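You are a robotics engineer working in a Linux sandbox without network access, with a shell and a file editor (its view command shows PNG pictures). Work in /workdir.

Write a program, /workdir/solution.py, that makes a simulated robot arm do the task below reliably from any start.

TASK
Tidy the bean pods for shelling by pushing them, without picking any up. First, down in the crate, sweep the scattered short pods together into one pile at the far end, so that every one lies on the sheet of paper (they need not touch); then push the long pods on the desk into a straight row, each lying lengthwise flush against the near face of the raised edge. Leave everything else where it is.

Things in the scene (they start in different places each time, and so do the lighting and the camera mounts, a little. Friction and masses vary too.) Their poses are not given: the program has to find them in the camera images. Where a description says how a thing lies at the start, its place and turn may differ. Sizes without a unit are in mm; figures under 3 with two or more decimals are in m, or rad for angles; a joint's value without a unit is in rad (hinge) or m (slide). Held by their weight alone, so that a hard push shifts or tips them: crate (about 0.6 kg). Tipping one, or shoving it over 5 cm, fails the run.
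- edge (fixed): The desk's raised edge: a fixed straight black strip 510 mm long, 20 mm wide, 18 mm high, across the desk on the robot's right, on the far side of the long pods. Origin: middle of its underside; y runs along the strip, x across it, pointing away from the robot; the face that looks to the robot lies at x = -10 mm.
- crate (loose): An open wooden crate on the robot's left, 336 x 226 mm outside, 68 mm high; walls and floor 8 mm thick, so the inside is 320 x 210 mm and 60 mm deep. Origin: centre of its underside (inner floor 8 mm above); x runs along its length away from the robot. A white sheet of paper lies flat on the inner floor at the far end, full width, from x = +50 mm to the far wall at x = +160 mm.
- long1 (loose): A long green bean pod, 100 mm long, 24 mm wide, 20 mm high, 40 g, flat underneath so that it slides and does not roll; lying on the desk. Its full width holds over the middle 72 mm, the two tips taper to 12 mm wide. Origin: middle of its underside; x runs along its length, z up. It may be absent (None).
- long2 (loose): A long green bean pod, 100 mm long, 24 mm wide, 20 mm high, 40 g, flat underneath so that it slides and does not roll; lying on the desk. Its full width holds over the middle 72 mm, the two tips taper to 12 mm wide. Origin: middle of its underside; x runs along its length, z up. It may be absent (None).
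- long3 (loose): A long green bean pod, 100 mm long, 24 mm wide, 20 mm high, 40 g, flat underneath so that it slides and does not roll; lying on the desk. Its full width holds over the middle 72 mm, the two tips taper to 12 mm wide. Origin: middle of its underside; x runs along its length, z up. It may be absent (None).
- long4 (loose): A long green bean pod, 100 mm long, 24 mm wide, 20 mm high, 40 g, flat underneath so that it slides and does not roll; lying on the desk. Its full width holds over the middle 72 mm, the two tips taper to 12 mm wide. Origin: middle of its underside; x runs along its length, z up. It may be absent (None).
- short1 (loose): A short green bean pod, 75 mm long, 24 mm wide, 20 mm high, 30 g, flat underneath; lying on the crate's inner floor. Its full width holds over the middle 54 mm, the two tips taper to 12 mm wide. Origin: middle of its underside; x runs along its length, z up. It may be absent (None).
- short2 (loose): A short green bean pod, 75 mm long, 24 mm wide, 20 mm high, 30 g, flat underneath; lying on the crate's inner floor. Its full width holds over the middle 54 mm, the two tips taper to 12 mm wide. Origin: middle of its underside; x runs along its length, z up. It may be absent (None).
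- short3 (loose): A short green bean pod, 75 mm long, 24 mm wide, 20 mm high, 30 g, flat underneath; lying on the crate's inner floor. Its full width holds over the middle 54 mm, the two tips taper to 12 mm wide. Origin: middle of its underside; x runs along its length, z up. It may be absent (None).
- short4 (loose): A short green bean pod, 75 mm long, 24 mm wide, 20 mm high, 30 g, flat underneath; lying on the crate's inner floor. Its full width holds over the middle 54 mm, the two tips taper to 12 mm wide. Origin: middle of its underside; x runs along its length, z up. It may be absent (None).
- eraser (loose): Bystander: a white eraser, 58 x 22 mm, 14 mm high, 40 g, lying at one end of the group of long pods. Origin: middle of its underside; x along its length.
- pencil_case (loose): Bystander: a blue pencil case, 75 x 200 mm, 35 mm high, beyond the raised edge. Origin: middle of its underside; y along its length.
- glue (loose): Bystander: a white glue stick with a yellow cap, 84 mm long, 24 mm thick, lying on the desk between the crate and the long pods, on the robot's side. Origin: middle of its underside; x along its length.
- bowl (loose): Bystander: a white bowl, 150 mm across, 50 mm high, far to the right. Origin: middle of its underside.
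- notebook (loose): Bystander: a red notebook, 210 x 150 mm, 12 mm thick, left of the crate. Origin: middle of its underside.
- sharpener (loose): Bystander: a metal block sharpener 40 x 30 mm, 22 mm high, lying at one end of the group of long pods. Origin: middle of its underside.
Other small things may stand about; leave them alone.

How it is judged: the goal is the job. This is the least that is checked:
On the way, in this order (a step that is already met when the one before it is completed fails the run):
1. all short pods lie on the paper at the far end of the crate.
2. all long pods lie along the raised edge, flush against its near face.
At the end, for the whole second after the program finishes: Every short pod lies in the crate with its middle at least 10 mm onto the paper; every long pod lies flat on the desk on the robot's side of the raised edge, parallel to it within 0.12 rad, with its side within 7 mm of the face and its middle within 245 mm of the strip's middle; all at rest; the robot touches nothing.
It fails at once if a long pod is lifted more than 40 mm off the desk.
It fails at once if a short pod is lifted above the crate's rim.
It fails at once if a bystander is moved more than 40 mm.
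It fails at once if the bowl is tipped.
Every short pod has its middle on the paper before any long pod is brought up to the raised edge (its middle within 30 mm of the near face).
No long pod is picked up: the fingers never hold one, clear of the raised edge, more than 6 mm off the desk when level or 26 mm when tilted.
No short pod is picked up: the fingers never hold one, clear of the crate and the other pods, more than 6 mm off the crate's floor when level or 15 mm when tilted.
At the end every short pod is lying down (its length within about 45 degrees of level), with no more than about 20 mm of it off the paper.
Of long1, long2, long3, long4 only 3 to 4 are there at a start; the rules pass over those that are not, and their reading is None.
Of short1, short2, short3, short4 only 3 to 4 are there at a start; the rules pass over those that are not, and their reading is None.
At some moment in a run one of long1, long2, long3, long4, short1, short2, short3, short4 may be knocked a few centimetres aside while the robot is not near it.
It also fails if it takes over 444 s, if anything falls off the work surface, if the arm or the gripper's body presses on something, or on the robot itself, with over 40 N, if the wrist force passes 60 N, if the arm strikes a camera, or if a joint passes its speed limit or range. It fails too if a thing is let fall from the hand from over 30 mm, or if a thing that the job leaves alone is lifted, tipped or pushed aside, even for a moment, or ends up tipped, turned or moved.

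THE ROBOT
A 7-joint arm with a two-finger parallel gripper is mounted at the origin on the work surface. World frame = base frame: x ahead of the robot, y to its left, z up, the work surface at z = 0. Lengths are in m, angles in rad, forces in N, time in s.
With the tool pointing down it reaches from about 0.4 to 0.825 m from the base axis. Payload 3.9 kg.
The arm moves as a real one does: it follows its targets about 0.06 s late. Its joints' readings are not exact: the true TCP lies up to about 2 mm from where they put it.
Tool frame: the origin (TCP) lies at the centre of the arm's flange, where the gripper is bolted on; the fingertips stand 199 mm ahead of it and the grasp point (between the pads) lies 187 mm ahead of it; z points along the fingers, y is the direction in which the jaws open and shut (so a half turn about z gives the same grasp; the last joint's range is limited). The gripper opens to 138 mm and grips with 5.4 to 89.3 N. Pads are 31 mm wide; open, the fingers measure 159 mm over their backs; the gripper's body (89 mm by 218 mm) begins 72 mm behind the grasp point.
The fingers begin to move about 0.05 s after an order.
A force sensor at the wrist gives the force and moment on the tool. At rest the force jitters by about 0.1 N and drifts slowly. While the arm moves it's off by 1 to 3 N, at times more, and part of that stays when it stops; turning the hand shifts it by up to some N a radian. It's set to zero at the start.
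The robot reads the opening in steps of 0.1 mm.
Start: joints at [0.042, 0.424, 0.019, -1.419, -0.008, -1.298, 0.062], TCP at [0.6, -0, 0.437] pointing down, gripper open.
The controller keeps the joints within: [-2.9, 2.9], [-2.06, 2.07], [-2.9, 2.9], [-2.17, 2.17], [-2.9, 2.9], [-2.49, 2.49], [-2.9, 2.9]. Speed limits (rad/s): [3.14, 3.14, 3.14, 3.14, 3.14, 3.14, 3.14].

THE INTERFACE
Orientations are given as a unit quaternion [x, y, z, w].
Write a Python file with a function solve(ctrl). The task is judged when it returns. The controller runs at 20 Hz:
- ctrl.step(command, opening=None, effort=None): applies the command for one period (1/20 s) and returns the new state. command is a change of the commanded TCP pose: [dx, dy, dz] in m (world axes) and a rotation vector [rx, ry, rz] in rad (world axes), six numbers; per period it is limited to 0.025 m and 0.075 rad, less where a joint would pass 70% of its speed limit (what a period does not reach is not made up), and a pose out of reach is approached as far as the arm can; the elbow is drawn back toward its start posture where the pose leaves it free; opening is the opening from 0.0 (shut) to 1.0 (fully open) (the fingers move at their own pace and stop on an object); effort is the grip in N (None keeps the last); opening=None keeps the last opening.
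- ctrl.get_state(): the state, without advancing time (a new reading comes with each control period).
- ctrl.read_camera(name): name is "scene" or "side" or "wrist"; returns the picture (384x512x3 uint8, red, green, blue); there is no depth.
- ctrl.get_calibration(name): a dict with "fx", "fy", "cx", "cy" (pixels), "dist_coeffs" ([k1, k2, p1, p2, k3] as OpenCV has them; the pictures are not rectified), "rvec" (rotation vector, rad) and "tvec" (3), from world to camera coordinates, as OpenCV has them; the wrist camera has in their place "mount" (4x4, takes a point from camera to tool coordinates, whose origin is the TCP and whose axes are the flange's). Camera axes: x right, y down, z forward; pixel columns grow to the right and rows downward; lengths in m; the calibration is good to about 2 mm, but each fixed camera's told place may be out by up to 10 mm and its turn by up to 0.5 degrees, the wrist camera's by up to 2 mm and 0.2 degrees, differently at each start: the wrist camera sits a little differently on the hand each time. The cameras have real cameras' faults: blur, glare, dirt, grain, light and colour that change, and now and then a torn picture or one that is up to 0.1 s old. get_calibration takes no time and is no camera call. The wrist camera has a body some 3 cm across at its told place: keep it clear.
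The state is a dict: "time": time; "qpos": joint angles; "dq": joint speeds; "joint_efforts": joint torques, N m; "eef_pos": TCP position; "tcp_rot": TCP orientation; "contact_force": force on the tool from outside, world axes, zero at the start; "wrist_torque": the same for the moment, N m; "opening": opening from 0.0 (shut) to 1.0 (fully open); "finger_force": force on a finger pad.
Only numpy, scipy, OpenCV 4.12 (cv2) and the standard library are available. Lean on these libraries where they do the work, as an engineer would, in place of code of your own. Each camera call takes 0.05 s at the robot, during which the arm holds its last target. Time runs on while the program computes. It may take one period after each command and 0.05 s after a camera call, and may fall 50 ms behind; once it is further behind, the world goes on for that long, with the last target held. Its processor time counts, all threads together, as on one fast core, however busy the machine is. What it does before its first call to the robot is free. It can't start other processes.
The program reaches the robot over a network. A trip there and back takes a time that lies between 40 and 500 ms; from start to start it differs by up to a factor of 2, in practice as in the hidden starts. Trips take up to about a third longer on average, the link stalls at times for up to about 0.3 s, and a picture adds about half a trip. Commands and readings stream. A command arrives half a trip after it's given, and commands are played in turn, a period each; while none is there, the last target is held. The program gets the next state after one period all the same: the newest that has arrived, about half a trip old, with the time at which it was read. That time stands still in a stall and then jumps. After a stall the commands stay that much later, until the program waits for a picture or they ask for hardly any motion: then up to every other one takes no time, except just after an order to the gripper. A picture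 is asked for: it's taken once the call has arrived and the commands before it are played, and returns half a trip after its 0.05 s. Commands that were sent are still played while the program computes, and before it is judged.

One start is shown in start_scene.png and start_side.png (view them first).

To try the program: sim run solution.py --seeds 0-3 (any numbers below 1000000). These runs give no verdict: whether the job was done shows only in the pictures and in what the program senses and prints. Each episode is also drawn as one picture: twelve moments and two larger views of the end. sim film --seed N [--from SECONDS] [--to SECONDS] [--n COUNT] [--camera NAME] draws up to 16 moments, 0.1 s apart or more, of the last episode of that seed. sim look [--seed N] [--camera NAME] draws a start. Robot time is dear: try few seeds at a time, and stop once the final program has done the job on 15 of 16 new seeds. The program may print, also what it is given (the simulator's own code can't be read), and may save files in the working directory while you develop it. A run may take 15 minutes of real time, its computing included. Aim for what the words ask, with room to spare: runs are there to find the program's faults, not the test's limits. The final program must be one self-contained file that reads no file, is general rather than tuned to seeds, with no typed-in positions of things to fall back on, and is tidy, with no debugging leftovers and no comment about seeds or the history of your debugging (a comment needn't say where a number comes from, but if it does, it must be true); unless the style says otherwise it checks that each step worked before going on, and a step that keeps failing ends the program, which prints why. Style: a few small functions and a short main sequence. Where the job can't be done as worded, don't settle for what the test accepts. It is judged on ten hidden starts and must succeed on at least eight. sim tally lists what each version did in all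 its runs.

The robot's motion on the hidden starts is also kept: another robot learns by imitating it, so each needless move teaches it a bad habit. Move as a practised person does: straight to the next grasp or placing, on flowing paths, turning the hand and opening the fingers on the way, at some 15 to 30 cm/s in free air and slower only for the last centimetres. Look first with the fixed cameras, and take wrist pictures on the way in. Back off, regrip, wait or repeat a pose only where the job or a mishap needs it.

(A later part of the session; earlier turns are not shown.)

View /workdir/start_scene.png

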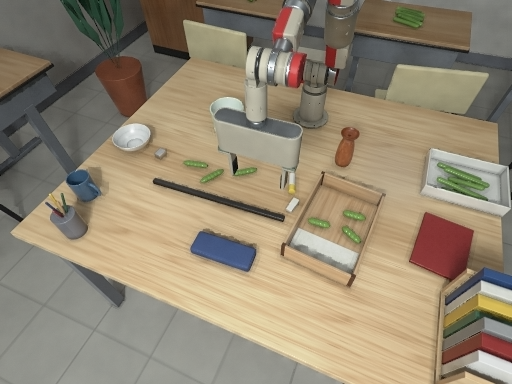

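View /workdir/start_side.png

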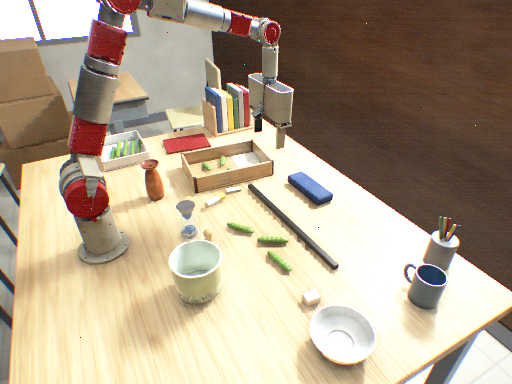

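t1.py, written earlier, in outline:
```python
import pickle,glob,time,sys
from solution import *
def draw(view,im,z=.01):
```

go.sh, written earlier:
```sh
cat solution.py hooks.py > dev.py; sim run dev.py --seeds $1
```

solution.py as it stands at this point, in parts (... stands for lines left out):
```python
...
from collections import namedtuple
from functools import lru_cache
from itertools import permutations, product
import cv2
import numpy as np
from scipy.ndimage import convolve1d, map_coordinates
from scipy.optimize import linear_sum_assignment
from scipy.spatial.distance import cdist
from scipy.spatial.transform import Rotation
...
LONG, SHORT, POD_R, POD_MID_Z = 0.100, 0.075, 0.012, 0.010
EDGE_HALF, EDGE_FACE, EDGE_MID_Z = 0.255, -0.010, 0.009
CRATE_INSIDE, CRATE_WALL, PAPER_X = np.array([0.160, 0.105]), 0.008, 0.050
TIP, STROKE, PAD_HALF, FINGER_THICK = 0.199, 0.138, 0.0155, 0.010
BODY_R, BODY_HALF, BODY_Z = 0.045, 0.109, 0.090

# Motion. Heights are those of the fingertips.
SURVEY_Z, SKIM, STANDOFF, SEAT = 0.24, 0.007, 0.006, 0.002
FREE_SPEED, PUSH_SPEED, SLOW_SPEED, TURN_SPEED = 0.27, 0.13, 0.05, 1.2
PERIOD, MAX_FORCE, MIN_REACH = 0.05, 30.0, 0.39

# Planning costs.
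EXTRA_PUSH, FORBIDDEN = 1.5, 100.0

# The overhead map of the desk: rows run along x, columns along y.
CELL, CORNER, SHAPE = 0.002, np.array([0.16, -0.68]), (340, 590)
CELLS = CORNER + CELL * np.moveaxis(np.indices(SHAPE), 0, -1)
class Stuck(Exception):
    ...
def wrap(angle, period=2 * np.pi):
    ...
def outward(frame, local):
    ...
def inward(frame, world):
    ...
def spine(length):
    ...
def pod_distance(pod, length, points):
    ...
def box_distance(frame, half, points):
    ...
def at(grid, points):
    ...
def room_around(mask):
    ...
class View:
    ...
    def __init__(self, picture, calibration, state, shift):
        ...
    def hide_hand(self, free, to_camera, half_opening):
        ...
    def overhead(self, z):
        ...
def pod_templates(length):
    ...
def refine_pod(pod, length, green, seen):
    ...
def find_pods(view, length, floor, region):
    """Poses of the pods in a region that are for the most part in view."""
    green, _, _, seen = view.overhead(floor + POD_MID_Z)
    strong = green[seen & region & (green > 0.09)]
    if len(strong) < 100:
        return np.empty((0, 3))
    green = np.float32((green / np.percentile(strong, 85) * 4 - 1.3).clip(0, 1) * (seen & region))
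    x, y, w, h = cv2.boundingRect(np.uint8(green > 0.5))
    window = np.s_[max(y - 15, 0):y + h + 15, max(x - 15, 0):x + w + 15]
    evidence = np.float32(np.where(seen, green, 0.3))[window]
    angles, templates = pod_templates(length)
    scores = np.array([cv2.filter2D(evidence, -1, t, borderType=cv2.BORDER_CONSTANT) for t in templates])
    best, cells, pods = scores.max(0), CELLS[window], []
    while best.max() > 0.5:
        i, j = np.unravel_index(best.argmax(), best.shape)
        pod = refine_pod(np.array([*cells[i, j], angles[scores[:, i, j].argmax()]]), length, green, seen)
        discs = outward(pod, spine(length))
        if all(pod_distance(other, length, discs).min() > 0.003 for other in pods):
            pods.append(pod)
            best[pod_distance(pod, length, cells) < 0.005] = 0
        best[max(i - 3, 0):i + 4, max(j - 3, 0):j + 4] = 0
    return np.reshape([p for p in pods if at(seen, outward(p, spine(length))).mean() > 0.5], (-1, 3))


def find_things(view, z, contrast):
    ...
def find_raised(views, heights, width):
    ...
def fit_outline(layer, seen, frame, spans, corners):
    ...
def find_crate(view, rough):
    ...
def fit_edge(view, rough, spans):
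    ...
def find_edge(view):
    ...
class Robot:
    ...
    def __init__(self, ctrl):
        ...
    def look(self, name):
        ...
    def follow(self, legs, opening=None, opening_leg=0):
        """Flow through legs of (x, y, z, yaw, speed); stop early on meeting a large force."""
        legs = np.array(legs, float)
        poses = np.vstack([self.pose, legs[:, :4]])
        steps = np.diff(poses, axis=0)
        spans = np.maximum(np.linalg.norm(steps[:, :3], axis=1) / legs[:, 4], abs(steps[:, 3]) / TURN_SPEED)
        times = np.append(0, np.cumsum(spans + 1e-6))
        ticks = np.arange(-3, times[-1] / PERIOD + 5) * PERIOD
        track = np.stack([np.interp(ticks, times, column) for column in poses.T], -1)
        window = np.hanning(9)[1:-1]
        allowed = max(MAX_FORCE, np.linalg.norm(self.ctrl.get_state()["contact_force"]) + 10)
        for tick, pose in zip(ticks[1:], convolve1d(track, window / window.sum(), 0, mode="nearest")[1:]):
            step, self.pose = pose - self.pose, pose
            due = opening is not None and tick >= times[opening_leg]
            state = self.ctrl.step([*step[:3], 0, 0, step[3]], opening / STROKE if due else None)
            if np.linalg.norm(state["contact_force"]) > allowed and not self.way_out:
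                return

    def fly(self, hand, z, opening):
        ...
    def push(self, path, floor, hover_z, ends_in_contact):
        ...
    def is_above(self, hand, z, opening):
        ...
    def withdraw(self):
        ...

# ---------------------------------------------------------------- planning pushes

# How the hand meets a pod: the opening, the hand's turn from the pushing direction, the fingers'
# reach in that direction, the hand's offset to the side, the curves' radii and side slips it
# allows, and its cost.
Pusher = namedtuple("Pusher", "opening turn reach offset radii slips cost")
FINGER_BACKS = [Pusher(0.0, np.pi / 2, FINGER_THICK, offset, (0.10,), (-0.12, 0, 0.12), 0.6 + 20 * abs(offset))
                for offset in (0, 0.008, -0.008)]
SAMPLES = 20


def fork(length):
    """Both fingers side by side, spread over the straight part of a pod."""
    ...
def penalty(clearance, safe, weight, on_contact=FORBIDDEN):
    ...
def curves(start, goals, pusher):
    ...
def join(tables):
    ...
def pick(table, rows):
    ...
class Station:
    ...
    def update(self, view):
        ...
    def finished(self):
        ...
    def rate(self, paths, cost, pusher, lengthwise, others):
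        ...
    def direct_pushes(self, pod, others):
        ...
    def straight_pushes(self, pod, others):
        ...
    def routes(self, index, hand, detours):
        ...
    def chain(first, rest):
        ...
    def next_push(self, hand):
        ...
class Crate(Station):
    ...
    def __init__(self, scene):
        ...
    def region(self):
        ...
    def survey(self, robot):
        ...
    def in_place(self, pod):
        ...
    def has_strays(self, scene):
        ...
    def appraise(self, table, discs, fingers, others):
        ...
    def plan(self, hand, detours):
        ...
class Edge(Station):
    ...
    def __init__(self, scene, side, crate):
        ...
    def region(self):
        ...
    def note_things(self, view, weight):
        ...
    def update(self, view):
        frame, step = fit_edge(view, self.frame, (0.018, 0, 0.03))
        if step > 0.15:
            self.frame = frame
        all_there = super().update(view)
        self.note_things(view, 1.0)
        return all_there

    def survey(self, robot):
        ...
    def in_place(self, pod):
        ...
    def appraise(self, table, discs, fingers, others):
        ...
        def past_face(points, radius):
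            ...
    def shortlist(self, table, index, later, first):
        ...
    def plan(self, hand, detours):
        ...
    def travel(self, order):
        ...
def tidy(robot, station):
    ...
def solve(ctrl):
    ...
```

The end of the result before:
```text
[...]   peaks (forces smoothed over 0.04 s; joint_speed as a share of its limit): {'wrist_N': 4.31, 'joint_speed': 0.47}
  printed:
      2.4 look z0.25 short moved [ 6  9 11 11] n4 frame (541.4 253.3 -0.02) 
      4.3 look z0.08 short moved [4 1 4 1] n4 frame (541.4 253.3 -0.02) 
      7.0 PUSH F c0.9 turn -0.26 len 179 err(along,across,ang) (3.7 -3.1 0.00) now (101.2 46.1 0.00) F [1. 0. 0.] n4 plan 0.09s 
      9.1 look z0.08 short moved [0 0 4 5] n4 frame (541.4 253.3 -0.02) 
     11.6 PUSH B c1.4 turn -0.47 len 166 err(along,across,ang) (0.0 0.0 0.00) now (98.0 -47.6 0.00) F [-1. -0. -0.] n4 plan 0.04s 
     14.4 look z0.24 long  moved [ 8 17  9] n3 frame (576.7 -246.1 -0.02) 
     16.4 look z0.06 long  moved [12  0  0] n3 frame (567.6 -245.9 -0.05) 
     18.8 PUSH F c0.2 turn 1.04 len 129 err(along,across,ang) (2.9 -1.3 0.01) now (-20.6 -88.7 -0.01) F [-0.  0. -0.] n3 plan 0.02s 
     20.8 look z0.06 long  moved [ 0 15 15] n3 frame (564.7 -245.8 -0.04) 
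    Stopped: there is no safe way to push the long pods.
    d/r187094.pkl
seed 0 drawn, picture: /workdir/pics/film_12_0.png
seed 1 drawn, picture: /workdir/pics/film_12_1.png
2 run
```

```bash
cd /workdir; cat > show.py <<'E'
import pickle,sys
from solution import *
from t1 import outl
D=pickle.load(open(sys.argv[1],'rb'));I=[]
def proj(v,P,z):
    P=np.c_[P,np.full(len(P),z)];return cv2.projectPoints(P,cv2.Rodrigues(v.camera[:,:3])[0],v.camera[:,3].copy(),v.lens,v.distortion)[0].reshape(-1,2)
def poly(o,v,P,z,c,cl=True):
    u=proj(v,P,z)
    if abs(u).max()<3000:cv2.polylines(o,[np.int32(u*16)],cl,c,1,cv2.LINE_AA,4)
def cap(L):
    a=np.linspace(-np.pi/2,np.pi/2,7);h=np.c_[L/2-.012+.012*np.cos(a),.012*np.sin(a)];return np.vstack([h,-h])
E=D['ev']
for k,e in enumerate(E):
    if e[0]!='upd':continue
    n,im,s=D['pics'][e[1]-1];v=View(im,D['cal'][n],s,0);o=np.uint8((im/255.)**.7*255);sh=e[2][0]=='s'
    for p in e[3]:poly(o,v,outward(p,cap(SHORT if sh else LONG)),.018 if sh else .01,(255,255,255))
    if sh:poly(o,v,outward(e[4],np.array([(.16,.105),(.05,.105),(.05,-.105),(.16,-.105)])),.008,(0,255,255))
    else:
        for x in(-.01,.01):
            for y in np.arange(-.255,.25,.051):poly(o,v,outward(e[4],np.array([(x,y),(x,y+.03)])),.018,(0,255,255),False)
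    if k+1<len(E) and E[k+1][0]=='plan':
        q=E[k+1];poly(o,v,q[6]['hand'][:,:2],.01,(255,0,0),False)
        if not sh:
            for c in cv2.findContours(np.uint8(q[7]),cv2.RETR_LIST,cv2.CHAIN_APPROX_NONE)[0]:poly(o,v,CORNER+CELL*c[:,0,::-1],.014,(255,0,255))
    cv2.putText(o,'%.1f'%s['time'],(5,325),0,.6,(255,255,0));I.append(o[:335])
while len(I)%4:I.append(0*I[0])
cv2.imwrite(sys.argv[2],np.vstack([np.hstack(I[i:i+4]) for i in range(0,len(I),4)])[...,::-1])
E
python3 show.py d/r213202.pkl a.png;python3 show.py d/r187094.pkl b.png
```

View /workdir/a.png

View /workdir/b.png

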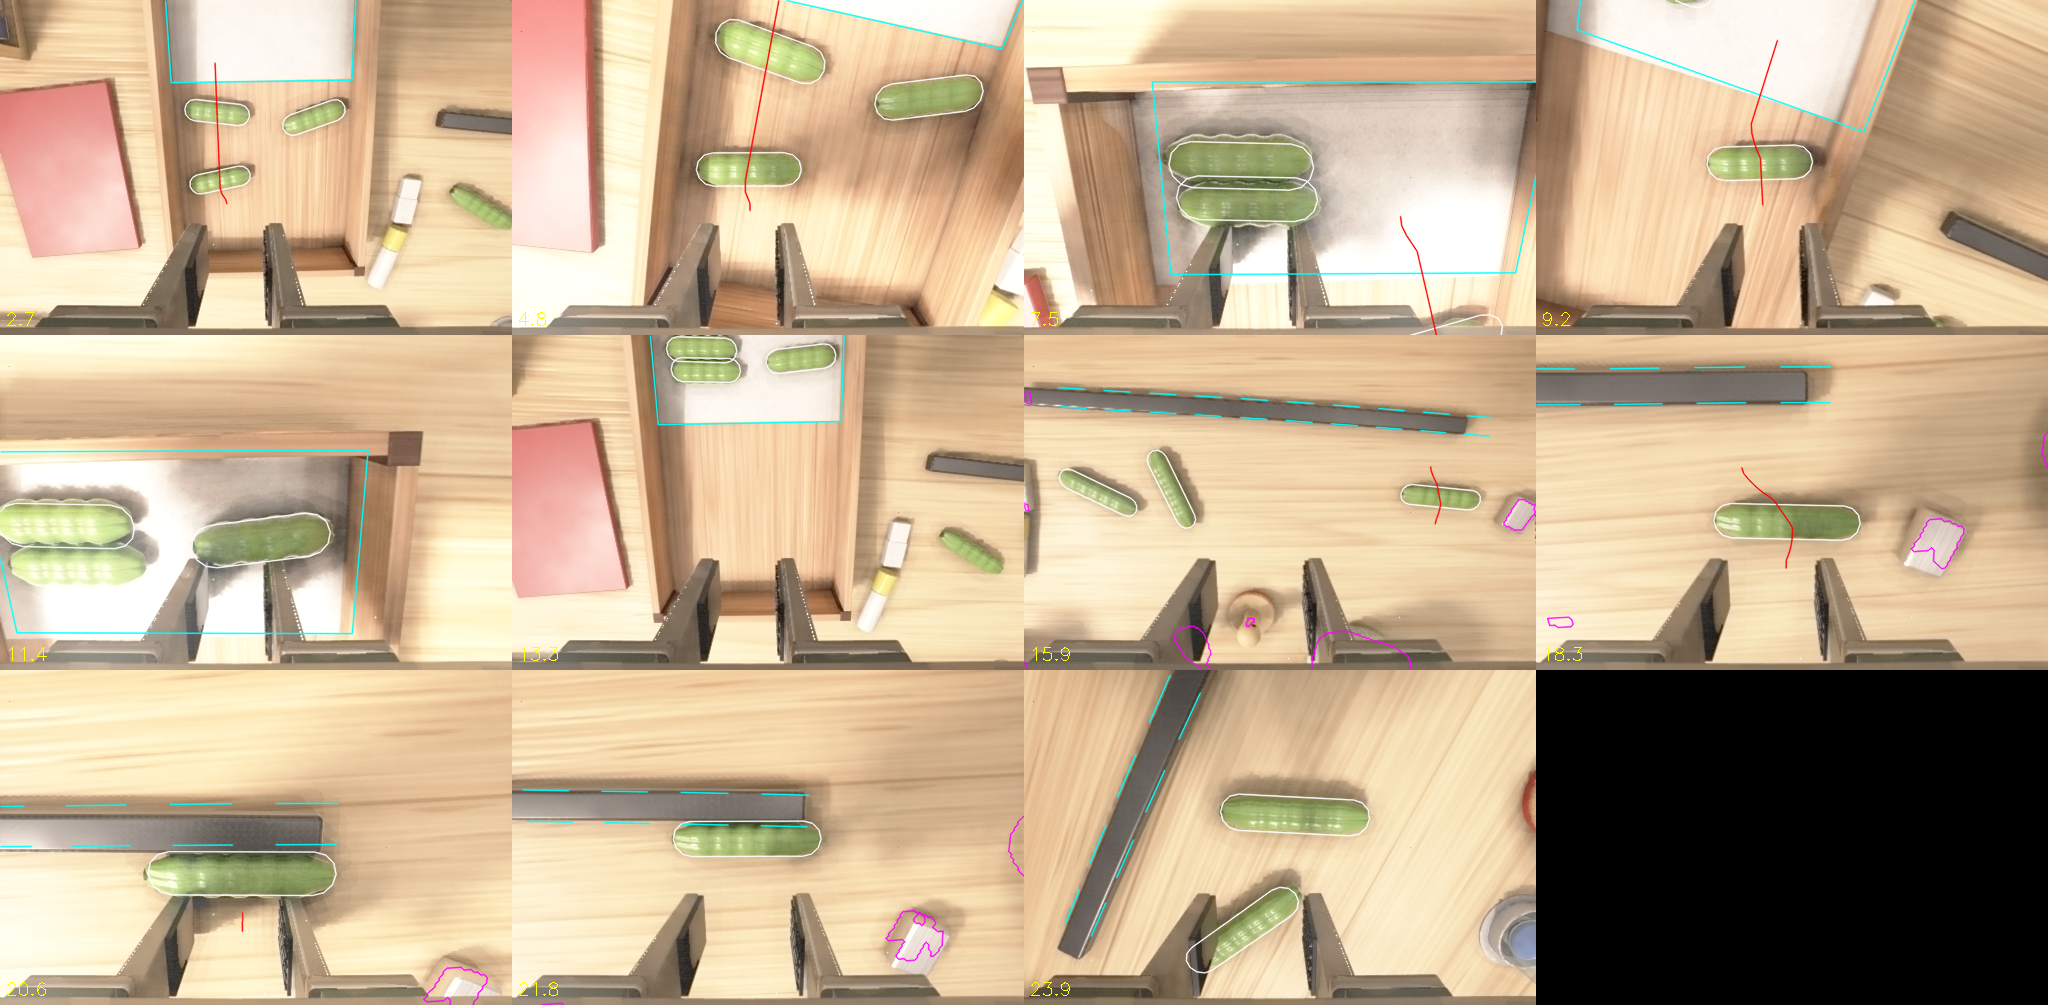

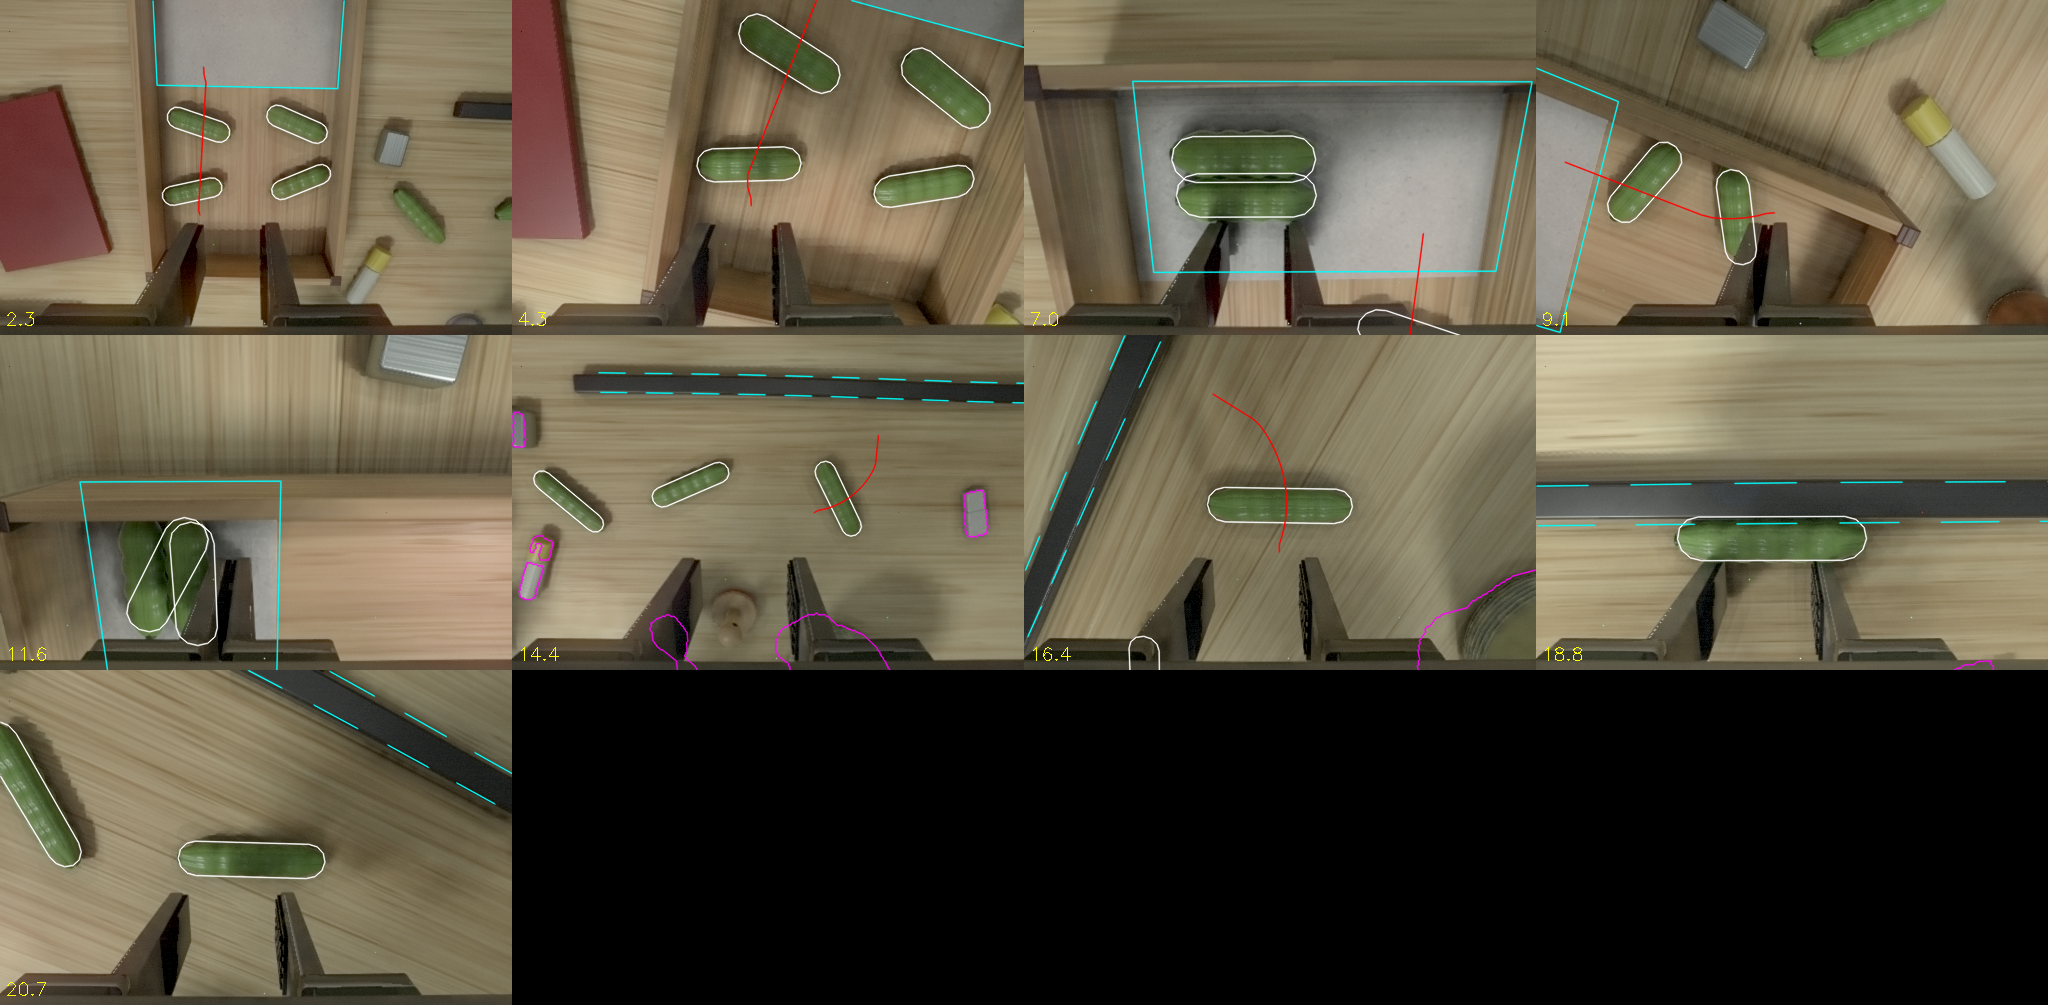

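```bash
cd /workdir; cat > ed2.py <<'E'
s=open('solution.py').read()
s=s.replace("ticks = np.arange(-3, times[-1] / PERIOD + 5) * PERIOD","ticks = np.arange(-4, times[-1] / PERIOD + 4 + SETTLE_PERIODS) * PERIOD")
s=s.replace("PERIOD, MAX_FORCE, MIN_REACH = 0.05, 30.0, 0.39","PERIOD, MAX_FORCE, MIN_REACH = 0.05, 30.0, 0.39\nSETTLE_PERIODS = 4  # the arm lags and a picture may be stale, so each move ends at rest")
s=s.replace('''    strong = green[seen & region & (green > 0.09)]
    if len(strong) < 100:
        return np.empty((0, 3))
    green = np.float32((green / np.percentile(strong, 85) * 4 - 1.3).clip(0, 1) * (seen & region))
''','''    green = green * (seen & region)
    level = cv2.dilate(cv2.blur(green, (5, 5)), np.ones((9, 9))).clip(0.14)
    green = (green / level * 4 - 1.3).clip(0, 1)
    if np.sum(green > 0.5) < 100:
        return np.empty((0, 3))
''')
s=s.replace('''            self.frame = frame
        all_there''','''            placed = [self.in_place(pod) for pod in self.pods]
            self.pods[placed] = outward(frame, inward(self.frame, self.pods[placed]))
            self.frame = frame
        all_there''')
s=s.replace("0.6 + 20 * abs(offset)","0.9 + 20 * abs(offset)")
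open('solution.py','w').write(s)
E
python3 ed2.py; python3 t1.py | cut -c1-30 | head -8; sh go.sh 0-1; python3 - <<'E'
import pickle,numpy as np
D=pickle.load(open('/workdir/d/r213202.pkl','rb'))
T=[p[2]['time'] for p in D['pics']];print(T)
P=np.array([.6,0,.4372])
for c,s in D['log'][:125]:
    P=P+c[:3];print(round(s['time'],2),(P*1e3).round(1),(s['eef_pos']*1e3).round(1),s['contact_force'].round())
E
```

```text
d/p184915.pkl 3 2 3 2 [ 0.528 
d/p187094.pkl 4 4 3 3 [ 0.54  
d/p200423.pkl 4 4 4 3 [ 0.559 
d/p217623.pkl 4 3 5 4 [0.518 0
d/p223121.pkl 3 3 4 4 [ 0.584 
d/p229859.pkl 3 3 3 3 [ 0.528 
d/p230520.pkl 4 4 4 4 [ 0.469 
d/p243902.pkl 4 3 3 3 [ 0.482 
seed 0: ran (91.82 s, 7.74 s of it while the program computed)
  peaks (forces smoothed over 0.04 s; joint_speed as a share of its limit): {'wrist_N': 5.27, 'joint_speed': 0.36}
  printed:
      2.9 look z0.25 short moved [17 14 16] n3 frame (551.8 299.4 0.02) 
      5.2 look z0.08 short moved [1 1 1] n7 frame (551.8 299.4 0.02) 
      6.8 look z0.08 short moved [ 5  3  4  0 32 52  0] n5 frame (551.8 299.4 0.02) GONE
      8.5 look z0.24 short moved [1 0 2 0 0] n5 frame (549.8 303.3 0.03) 
     10.3 look z0.08 short moved [0 6 5 0 0] n5 frame (549.8 303.3 0.03) 
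     13.2 PUSH F c0.3 turn 0.14 len 124 err(along,across,ang) (-1.6 0.1 -0.01) now (114.9 -1.4 -0.01) F [ 0.  0. -0.] n5 plan 0.22s 
     15.7 look z0.08 short moved [6 7 0 0 0] n5 frame (549.8 303.3 0.03) 
     18.1 look z0.08 short moved [0 3 2 0 0] n5 frame (549.8 303.3 0.03) 
     21.1 PUSH F c1.6 turn -0.31 len 122 err(along,across,ang) (1.7 -0.7 0.06) now (98.7 -4.7 0.06) F [ 0.  0. -1.] n5 plan 0.12s 
     23.4 look z0.08 short moved [ 0 19  4  0 49] n6 frame (549.8 303.3 0.03) GONE
     25.1 look z0.24 short moved [ 4 48 68 84  4  0] n4 frame (552.2 301.7 0.03) GONE
     26.9 look z0.08 short moved [ 3 61 77  3] n7 frame (552.2 301.7 0.03) 
     28.7 look z0.08 short moved [ 6  0 82 56  0 80  0] n6 frame (552.2 301.7 0.03) GONE
     30.5 look z0.24 short moved [ 9 10 11  0 34  0] n5 frame (550.8 300.1 0.04) GONE
     32.5 look z0.08 short moved [ 5 64 45  0 50] n5 frame (550.8 300.1 0.04) GONE
     34.2 look z0.24 short moved [ 5 45 73 74  0] n4 frame (551.4 302.1 0.03) GONE
     36.1 look z0.08 short moved [ 2 62 79  1] n7 frame (551.4 302.1 0.03) 
     37.9 look z0.08 short moved [ 7 79  0 58  0 84  0] n6 frame (551.4 302.1 0.03) GONE
     39.6 look z0.24 short moved [ 6  7  7  0 30  0] n5 frame (551.9 301.1 0.02) GONE
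     41.5 look z0.08 short moved [ 3 20  0  0 51] n6 frame (551.9 301.1 0.02) GONE
     43.3 look z0.24 short moved [ 5 48 69 87  2  0] n4 frame (551.8 301.9 0.03) GONE
     45.1 look z0.08 short moved [ 2 61 78  0] n7 frame (551.8 301.9 0.03) 
     46.8 look z0.08 short moved [10 78  0 56  0 85  0] n6 frame (551.8 301.9 0.03) GONE
     48.5 look z0.24 short moved [ 9 11 11  0 33  0] n5 frame (551.2 301.9 0.02) GONE
     50.4 look z0.08 short moved [ 4 20  0  0 51] n6 frame (551.2 301.9 0.02) GONE
     52.3 look z0.24 short moved [ 4 49 71 84  2  0] n4 frame (552.0 301.9 0.02) GONE
     54.1 look z0.08 short moved [ 2 61 77  1] n7 frame (552.0 301.9 0.02) 
     56.0 look z0.08 short moved [ 5 80  0  0 58 82  0] n6 frame (552.0 301.9 0.02) GONE
     57.7 look z0.24 short moved [ 6  6  7  0 32  0] n5 frame (551.9 299.3 0.04) GONE
     59.6 look z0.08 short moved [ 3 20  0  0 49] n6 frame (551.9 299.3 0.04) GONE
     61.4 look z0.24 short moved [ 4 46 71 88  2  0] n4 frame (551.1 301.9 0.03) GONE
     63.2 look z0.08 short moved [ 2 61 77  3] n7 frame (551.1 301.9 0.03) 
     65.0 look z0.08 short moved [10 79  0  0 56 86  0] n6 frame (551.1 301.9 0.03) GONE
     66.7 look z0.24 short moved [ 9 11 11  0 35  0] n5 frame (551.8 301.9 0.02) GONE
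     68.6 look z0.08 short moved [ 4 20  0  0 51] n6 frame (551.8 301.9 0.02) GONE
     70.4 look z0.24 short moved [ 5 48 71 86  1  0] n4 frame (551.1 301.9 0.03) GONE
     72.1 look z0.08 short moved [ 2 62 78  2] n7 frame (551.1 301.9 0.03) 
     73.9 look z0.08 short moved [ 8 79  0  0 57 84  0] n6 frame (551.1 301.9 0.03) GONE
     75.6 look z0.24 short moved [ 7  8  9  0 34  0] n5 frame (551.8 300.9 0.03) GONE
     77.5 look z0.08 short moved [ 4 50 67  0 50] n5 frame (551.8 300.9 0.03) GONE
     79.3 look z0.24 short moved [ 4 69 71 49  0] n4 frame (551.8 301.7 0.03) GONE
     81.2 look z0.08 short moved [ 2 62 78  1] n7 frame (551.8 301.7 0.03) 
     83.0 look z0.08 short moved [ 8 78  0 58  0 85  0] n6 frame (551.8 301.7 0.03) GONE
     84.8 look z0.24 short moved [ 6  8  8  0 34  0] n5 frame (551.6 300.7 0.02) GONE
     86.7 look z0.08 short moved [ 4 49 68  0 50] n5 frame (551.6 300.7 0.02) GONE
     88.5 look z0.24 short moved [ 4 49 72 74  0] n4 frame (551.6 302.0 0.02) GONE
     90.3 look z0.08 short moved [ 2 62 78  1] n7 frame (551.6 302.0 0.02) 
    Stopped: the short pods keep missing their places.
    d/r213202.pkl
seed 1: stopped at 24.92 s: the force at the wrist passed 60 N (24.92 s, 0.88 s of it while the program computed)
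  peaks (forces smoothed over 0.04 s; joint_speed as a share of its limit): {'wrist_N': 61.74, 'joint_speed': 0.35}
  printed:
      2.5 look z0.25 short moved [ 8  6 11 11] n4 frame (541.1 250.7 -0.01) 
      4.7 look z0.08 short moved [1 2 1 1] n4 frame (541.1 250.7 -0.01) 
      7.5 PUSH F c0.9 turn -0.25 len 179 err(along,across,ang) (5.8 -1.8 0.00) now (99.8 47.6 0.00) F [-1.  1. -0.] n4 plan 0.09s 
      9.9 look z0.08 short moved [0 0 9 5] n4 frame (541.1 250.7 -0.01) 
     12.3 look z0.08 short moved [4 7 0 0] n4 frame (541.1 250.7 -0.01) 
     14.6 look z0.08 short moved [4 7 0 0] n4 frame (541.1 250.7 -0.01) 
     17.0 look z0.08 short moved [4 7 0 0] n4 frame (541.1 250.7 -0.01) 
     19.3 look z0.08 short moved [6 7 0 0] n4 frame (541.1 250.7 -0.01) 
     21.7 look z0.08 short moved [7 8 0 0] n4 frame (541.1 250.7 -0.01) 
     24.0 look z0.08 short moved [6 8 0 0] n4 frame (541.1 250.7 -0.01) 
    d/r187094.pkl
seed 0 drawn, picture: /workdir/pics/film_14_0.png
seed 1 drawn, picture: /workdir/pics/film_14_1.png
2 run
[0.2833, 0.6667, 2.8667, 3.3083, 5.1583, 6.7833, 8.4333, 10.275, 13.1583, 15.6667, 18.1333, 21.0167, 23.275, 25.0583, 26.8083, 28.675, 30.45, 32.3167, 34.1417, 35.9667, 37.8417, 39.5417, 41.375, 43.1917, 45.025, 46.8417, 48.4917, 50.3167, 52.2583, 54.0333, 55.8917, 57.5917, 59.4583, 61.2917, 63.0833, 64.9583, 66.6583, 68.5083, 70.3083, 72.0083, 73.85, 75.5417, 77.4083, 79.2417, 81.05, 82.9667, 84.6583, 86.5583, 88.4, 90.175]
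0.72 [600.    0.  437.2] [602.8   3.3 431.2] [ 0. -0. -0.]
0.78 [5.999e+02 5.000e-01 4.372e+02] [602.8   3.3 431.1] [ 0. -0. -1.]
0.82 [599.2   2.6 437.3] [602.8   3.3 431.2] [ 0. -0. -1.]
0.88 [597.8   7.4 437.4] [602.8   3.3 431.2] [ 0. -0. -1.]
0.93 [595.4  15.5 437.6] [602.8   3.3 431.1] [ 0. -0. -1.]
0.97 [592.2  26.4 437.9] [602.8   3.3 431.2] [ 0. -0. -1.]
1.02 [588.6  38.8 438.2] [602.8   3.3 431.2] [ 0. -0. -1.]
1.07 [584.7  51.8 438.5] [602.8   3.4 431.1] [ 0.  0. -1.]
1.12 [580.9  64.7 438.8] [602.7   3.6 431.4] [ 1. -0. -2.]
1.18 [577.1  77.7 439.2] [601.    6.  433.6] [ 2. -2. -1.]
1.23 [573.3  90.6 439.5] [597.5  11.6 436.1] [ 1. -4.  0.]
1.27 [569.5 103.6 439.8] [593.8  22.7 437.4] [-0. -3.  0.]
1.32 [565.7 116.5 440.2] [590.5  34.8 437.6] [-1. -1. -1.]
1.37 [561.9 129.5 440.5] [586.7  51.  437.9] [-0.  1. -1.]
1.43 [558.  142.4 440.8] [582.4  71.  438.2] [ 1. -1. -2.]
1.47 [554.2 155.4 441.1] [579.2  85.1 438.5] [ 0.  1. -1.]
1.52 [550.4 168.3 441.5] [574.9 101.2 439. ] [-0.  6. -1.]
1.57 [546.6 181.2 441.8] [570.9 113.5 439.4] [-1.  1. -1.]
1.62 [542.8 194.2 442.1] [567.2 124.9 439.8] [-0.  1.  0.]
1.67 [539.  207.1 442.5] [563.6 136.7 440.1] [ 1. -1. -0.]
1.73 [535.2 220.1 442.8] [559.4 150.8 440.5] [ 1.  0. -1.]
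1.77 [531.3 233.  443.1] [556.4 161.  440.8] [-0.  1. -1.]
1.82 [527.5 246.  443.5] [552.8 173.5 441.1] [ 0.  0. -1.]
1.87 [523.7 258.9 443.8] [549.  186.2 441.1] [ 1. -0. -0.]
1.93 [519.9 271.9 444.1] [544.  201.  440.9] [ 2.  0. -1.]
1.97 [516.2 284.6 444.4] [540.  211.5 441. ] [ 1. -1. -1.]
2.02 [512.7 296.2 444.7] [535. 224. 441.] [ 0. -0. -1.]
2.07 [509.9 305.7 445. ] [530.1 236.6 441.9] [ 0. -1. -2.]
2.12 [508.  312.2 445.1] [525.6 249.1 443.5] [-0. -0.  1.]
2.17 [507.  315.7 445.2] [520.8 264.1 444.3] [-1. -0. -0.]
2.23 [506.6 317.  445.3] [516.9 276.9 444.7] [-0. -0. -0.]
2.27 [506.6 317.2 445.3] [513.7 287.5 445.1] [0. 1. 0.]
2.32 [506.6 317.2 445.3] [509.8 300.  445.4] [-0.  1.  1.]
2.38 [506.6 317.2 445.3] [505.1 313.7 445.5] [-3.  3. -1.]
2.42 [506.6 317.2 445.3] [503.5 319.5 445.7] [-1.  4. -0.]
2.48 [506.6 317.2 445.3] [503.7 320.3 445.7] [ 0. -0. -1.]
3.57 [506.6 317.2 445.3] [506.5 317.2 445.3] [ 0.  0. -1.]
3.62 [506.4 317.3 444.8] [506.5 317.2 445.3] [ 0.  0. -1.]
3.67 [505.8 317.6 442.7] [506.5 317.2 445.3] [ 0.  0. -1.]
3.73 [504.3 318.4 438. ] [506.5 317.2 445.3] [ 0.  0. -1.]
3.77 [501.7 319.7 430. ] [506.5 317.2 445.3] [ 0.  0. -1.]
3.82 [498.4 321.4 419.4] [506.5 317.2 445.3] [ 0.  0. -1.]
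3.87 [494.5 323.4 407.1] [506.4 317.1 445.3] [ 0. -0. -1.]
3.92 [490.5 325.5 394.4] [506.4 317.3 445.2] [ 0. -0. -0.]
3.97 [486.5 327.5 381.7] [506.4 317.7 444.3] [-0. -0.  2.]
4.02 [482.4 329.6 368.9] [506.1 318.  439.9] [0. 1. 3.]
4.07 [478.4 331.7 356.2] [505.1 318.4 431. ] [2. 1. 2.]
4.12 [474.4 333.7 343.5] [501.9 318.3 417.4] [ 1. -2. -0.]
4.17 [470.4 335.8 330.8] [498.7 319.3 406.9] [ 1. -2.  0.]
4.22 [466.4 337.9 318.1] [494.3 321.6 393.9] [ 1. -2.  0.]
4.28 [462.5 339.9 305.8] [488.5 325.5 378.7] [ 1. -1.  0.]
4.32 [459.1 341.6 295. ] [484.4 328.4 368. ] [ 1. -0. -1.]
4.37 [456.5 342.9 286.8] [479.7 331.8 355.3] [-1.  0. -1.]
4.42 [454.9 343.8 281.8] [475.  335.1 342.5] [-1.  0. -0.]
4.47 [454.2 344.1 279.5] [470.3 338.2 329.8] [-0.  1. -1.]
4.52 [454.  344.2 278.9] [466.  340.8 317.1] [-1.  1. -1.]
4.57 [454.  344.2 278.9] [462.6 342.1 305.1] [ 1.  0. -2.]
4.62 [454.  344.2 278.9] [459.5 343.5 294.7] [-0. -0. -2.]
4.67 [454.  344.2 278.9] [456.7 345.1 287.2] [-1. -1. -3.]
4.72 [454.  344.2 278.9] [454.9 346.6 282.7] [-1.  1. -2.]
4.78 [454.  344.2 278.9] [454.1 347.  280.7] [-1.  0. -1.]
5.59 [454.  344.2 278.9] [454.1 344.1 278.8] [-0.  0. -0.]
5.63 [454.5 344.3 278.9] [454.1 344.1 278.8] [-0.  0. -0.]
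5.68 [456.6 344.6 278.9] [454.1 344.2 278.8] [ 0.  0. -0.]
5.73 [461.6 345.4 278.9] [454.1 344.1 278.8] [ 0. -0. -0.]
5.78 [470.  346.7 278.9] [454.1 344.1 278.8] [ 0. -0. -0.]
5.84 [481.2 348.5 278.9] [454.1 344.2 278.8] [ 0. -0. -1.]
5.89 [494.  350.4 278.9] [454.  344.1 278.6] [ 0. -0.  0.]
5.93 [506.6 352.4 278.9] [454.  344.  277.8] [0. 0. 1.]
5.98 [517.4 354.1 278.9] [455.2 343.7 276.3] [-3. -1. -0.]
6.04 [525.3 355.3 278.9] [462.2 344.9 275.8] [-1. -1. -1.]
6.08 [530.  356.  278.9] [470.  346.8 276.2] [-1.  1. -0.]
6.14 [531.9 356.3 278.9] [483.6 349.7 276.1] [-1.  1. -0.]
6.19 [532.3 356.4 278.9] [496.5 351.7 275.9] [-0. -1. -0.]
6.24 [532.3 356.4 278.9] [509.2 353.5 275.5] [-1. -0. -0.]
6.29 [532.3 356.4 278.9] [520.3 354.4 275.5] [1. 1. 0.]
6.33 [532.3 356.4 278.9] [527.  353.4 275.4] [1. 0. 0.]
6.38 [532.3 356.4 278.9] [532.7 350.8 275.2] [ 3. -1. -1.]
6.89 [532.3 356.4 278.9] [532.6 355.5 278. ] [ 1. -1.  0.]
6.94 [532.3 356.2 279.3] [533.4 354.6 278. ] [ 1.  0. -0.]
6.98 [532.  355.5 281.4] [533.9 353.8 278.1] [ 0.  0. -0.]
7.03 [531.4 353.8 286.1] [534.2 353.3 278.1] [ 1. -1. -0.]
7.08 [530.4 351.  294. ] [534.  353.8 278.1] [ 0.  0. -0.]
7.14 [529.  347.2 304.6] [533.7 354.3 278.2] [ 0.  0. -0.]
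7.18 [527.4 342.8 316.7] [533.5 354.6 278.2] [ 0.  0. -0.]
7.24 [525.8 338.3 329.3] [533.  354.8 278.1] [ 1.  1. -1.]
7.28 [524.1 333.8 341.9] [532.2 354.5 278.9] [ 1.  1. -3.]
7.34 [522.5 329.2 354.6] [530.6 353.1 284.8] [ 1.  0. -3.]
7.39 [520.8 324.7 367.2] [528.8 351.  294.7] [ 0.  1. -0.]
7.44 [519.2 320.2 379.8] [526.4 348.  306.8] [-1.  1. -1.]
7.49 [517.5 315.7 392.4] [524.1 344.7 320. ] [-1.  2.  0.]
7.53 [515.9 311.2 404.9] [522.8 341.1 331.1] [ 0.  1. -0.]
7.59 [514.4 307.  416.5] [521.4 335.  346.4] [ 0. -0. -1.]
7.63 [513.1 303.5 426.2] [520.3 330.7 357.1] [-0. -0. -1.]
7.68 [512.2 301.  433.1] [518.9 325.7 369.8] [-1. -0. -0.]
7.73 [511.7 299.7 437. ] [517.5 320.8 382.5] [-0.  1. -0.]
7.79 [511.5 299.1 438.6] [515.8 315.2 397.3] [ 0.  1. -0.]
7.84 [511.5 299.  438.9] [514.3 310.7 409.6] [0. 0. 0.]
7.89 [511.5 299.  438.9] [513.1 306.5 420.8] [1. 0. 1.]
7.93 [511.5 299.  438.9] [512.2 303.3 428.5] [-0.  1.  2.]
7.98 [511.5 299.  438.9] [511.4 300.1 435. ] [-1. -1.  2.]
8.03 [511.5 299.  438.9] [511.4 297.8 438. ] [-0. -1.  0.]
8.73 [511.5 299.  438.9] [510.2 300.8 438.5] [ 0.  0. -0.]
8.78 [511.5 299.2 438.4] [510.4 300.6 438.7] [ 0. -0. -1.]
8.82 [511.8 299.9 436.4] [510.8 300.4 439. ] [ 0.  0. -1.]
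8.88 [512.4 301.7 431.7] [511.  300.2 439.1] [ 0.  0. -1.]
8.93 [513.3 304.7 423.9] [511.1 300.  439. ] [ 0. -0. -0.]
8.97 [514.6 308.8 413.4] [511.2 299.8 439.1] [ 0. -0. -0.]
9.03 [516.1 313.4 401.3] [511.4 299.8 439. ] [ 0. -0. -0.]
9.07 [517.6 318.2 388.8] [511.6 300.  439. ] [-0. -0. -0.]
9.13 [519.1 323.  376.3] [512.2 300.5 438.9] [-1. -1.  1.]
9.18 [520.6 327.8 363.7] [514.1 302.1 437. ] [ 0. -1.  3.]
9.23 [522.1 332.6 351.2] [517.2 305.3 427.5] [1. 0. 1.]
9.28 [523.7 337.4 338.7] [519.5 308.4 415.5] [ 1. -0. -0.]
9.33 [525.2 342.2 326.2] [521.5 311.7 402.9] [ 2. -2. -1.]
9.38 [526.7 347.  313.7] [522.5 315.7 392.2] [-0. -1. -0.]
9.43 [528.1 351.5 302. ] [524.1 321.3 379.5] [1. 1. 1.]
9.48 [529.3 355.3 292.1] [525.8 327.5 364.8] [-0. -0.  0.]
9.53 [530.2 358.  285. ] [527.3 332.7 352.2] [ 1.  0. -1.]
9.58 [530.7 359.6 280.9] [528.9 337.7 339.6] [ 1.  0. -0.]
9.62 [530.9 360.2 279.2] [530.3 341.8 329.2] [2. 0. 0.]
9.68 [530.9 360.4 278.9] [531.8 346.6 316.8] [ 1. -0.  0.]
9.72 [530.9 360.4 278.9] [533.2 351.1 305.2] [ 0.  0. -2.]
9.78 [530.9 360.4 278.9] [534.1 354.9 295.6] [ 0.  1. -2.]
9.83 [530.9 360.4 278.9] [534.8 358.5 287.6] [ 2.  2. -3.]
```

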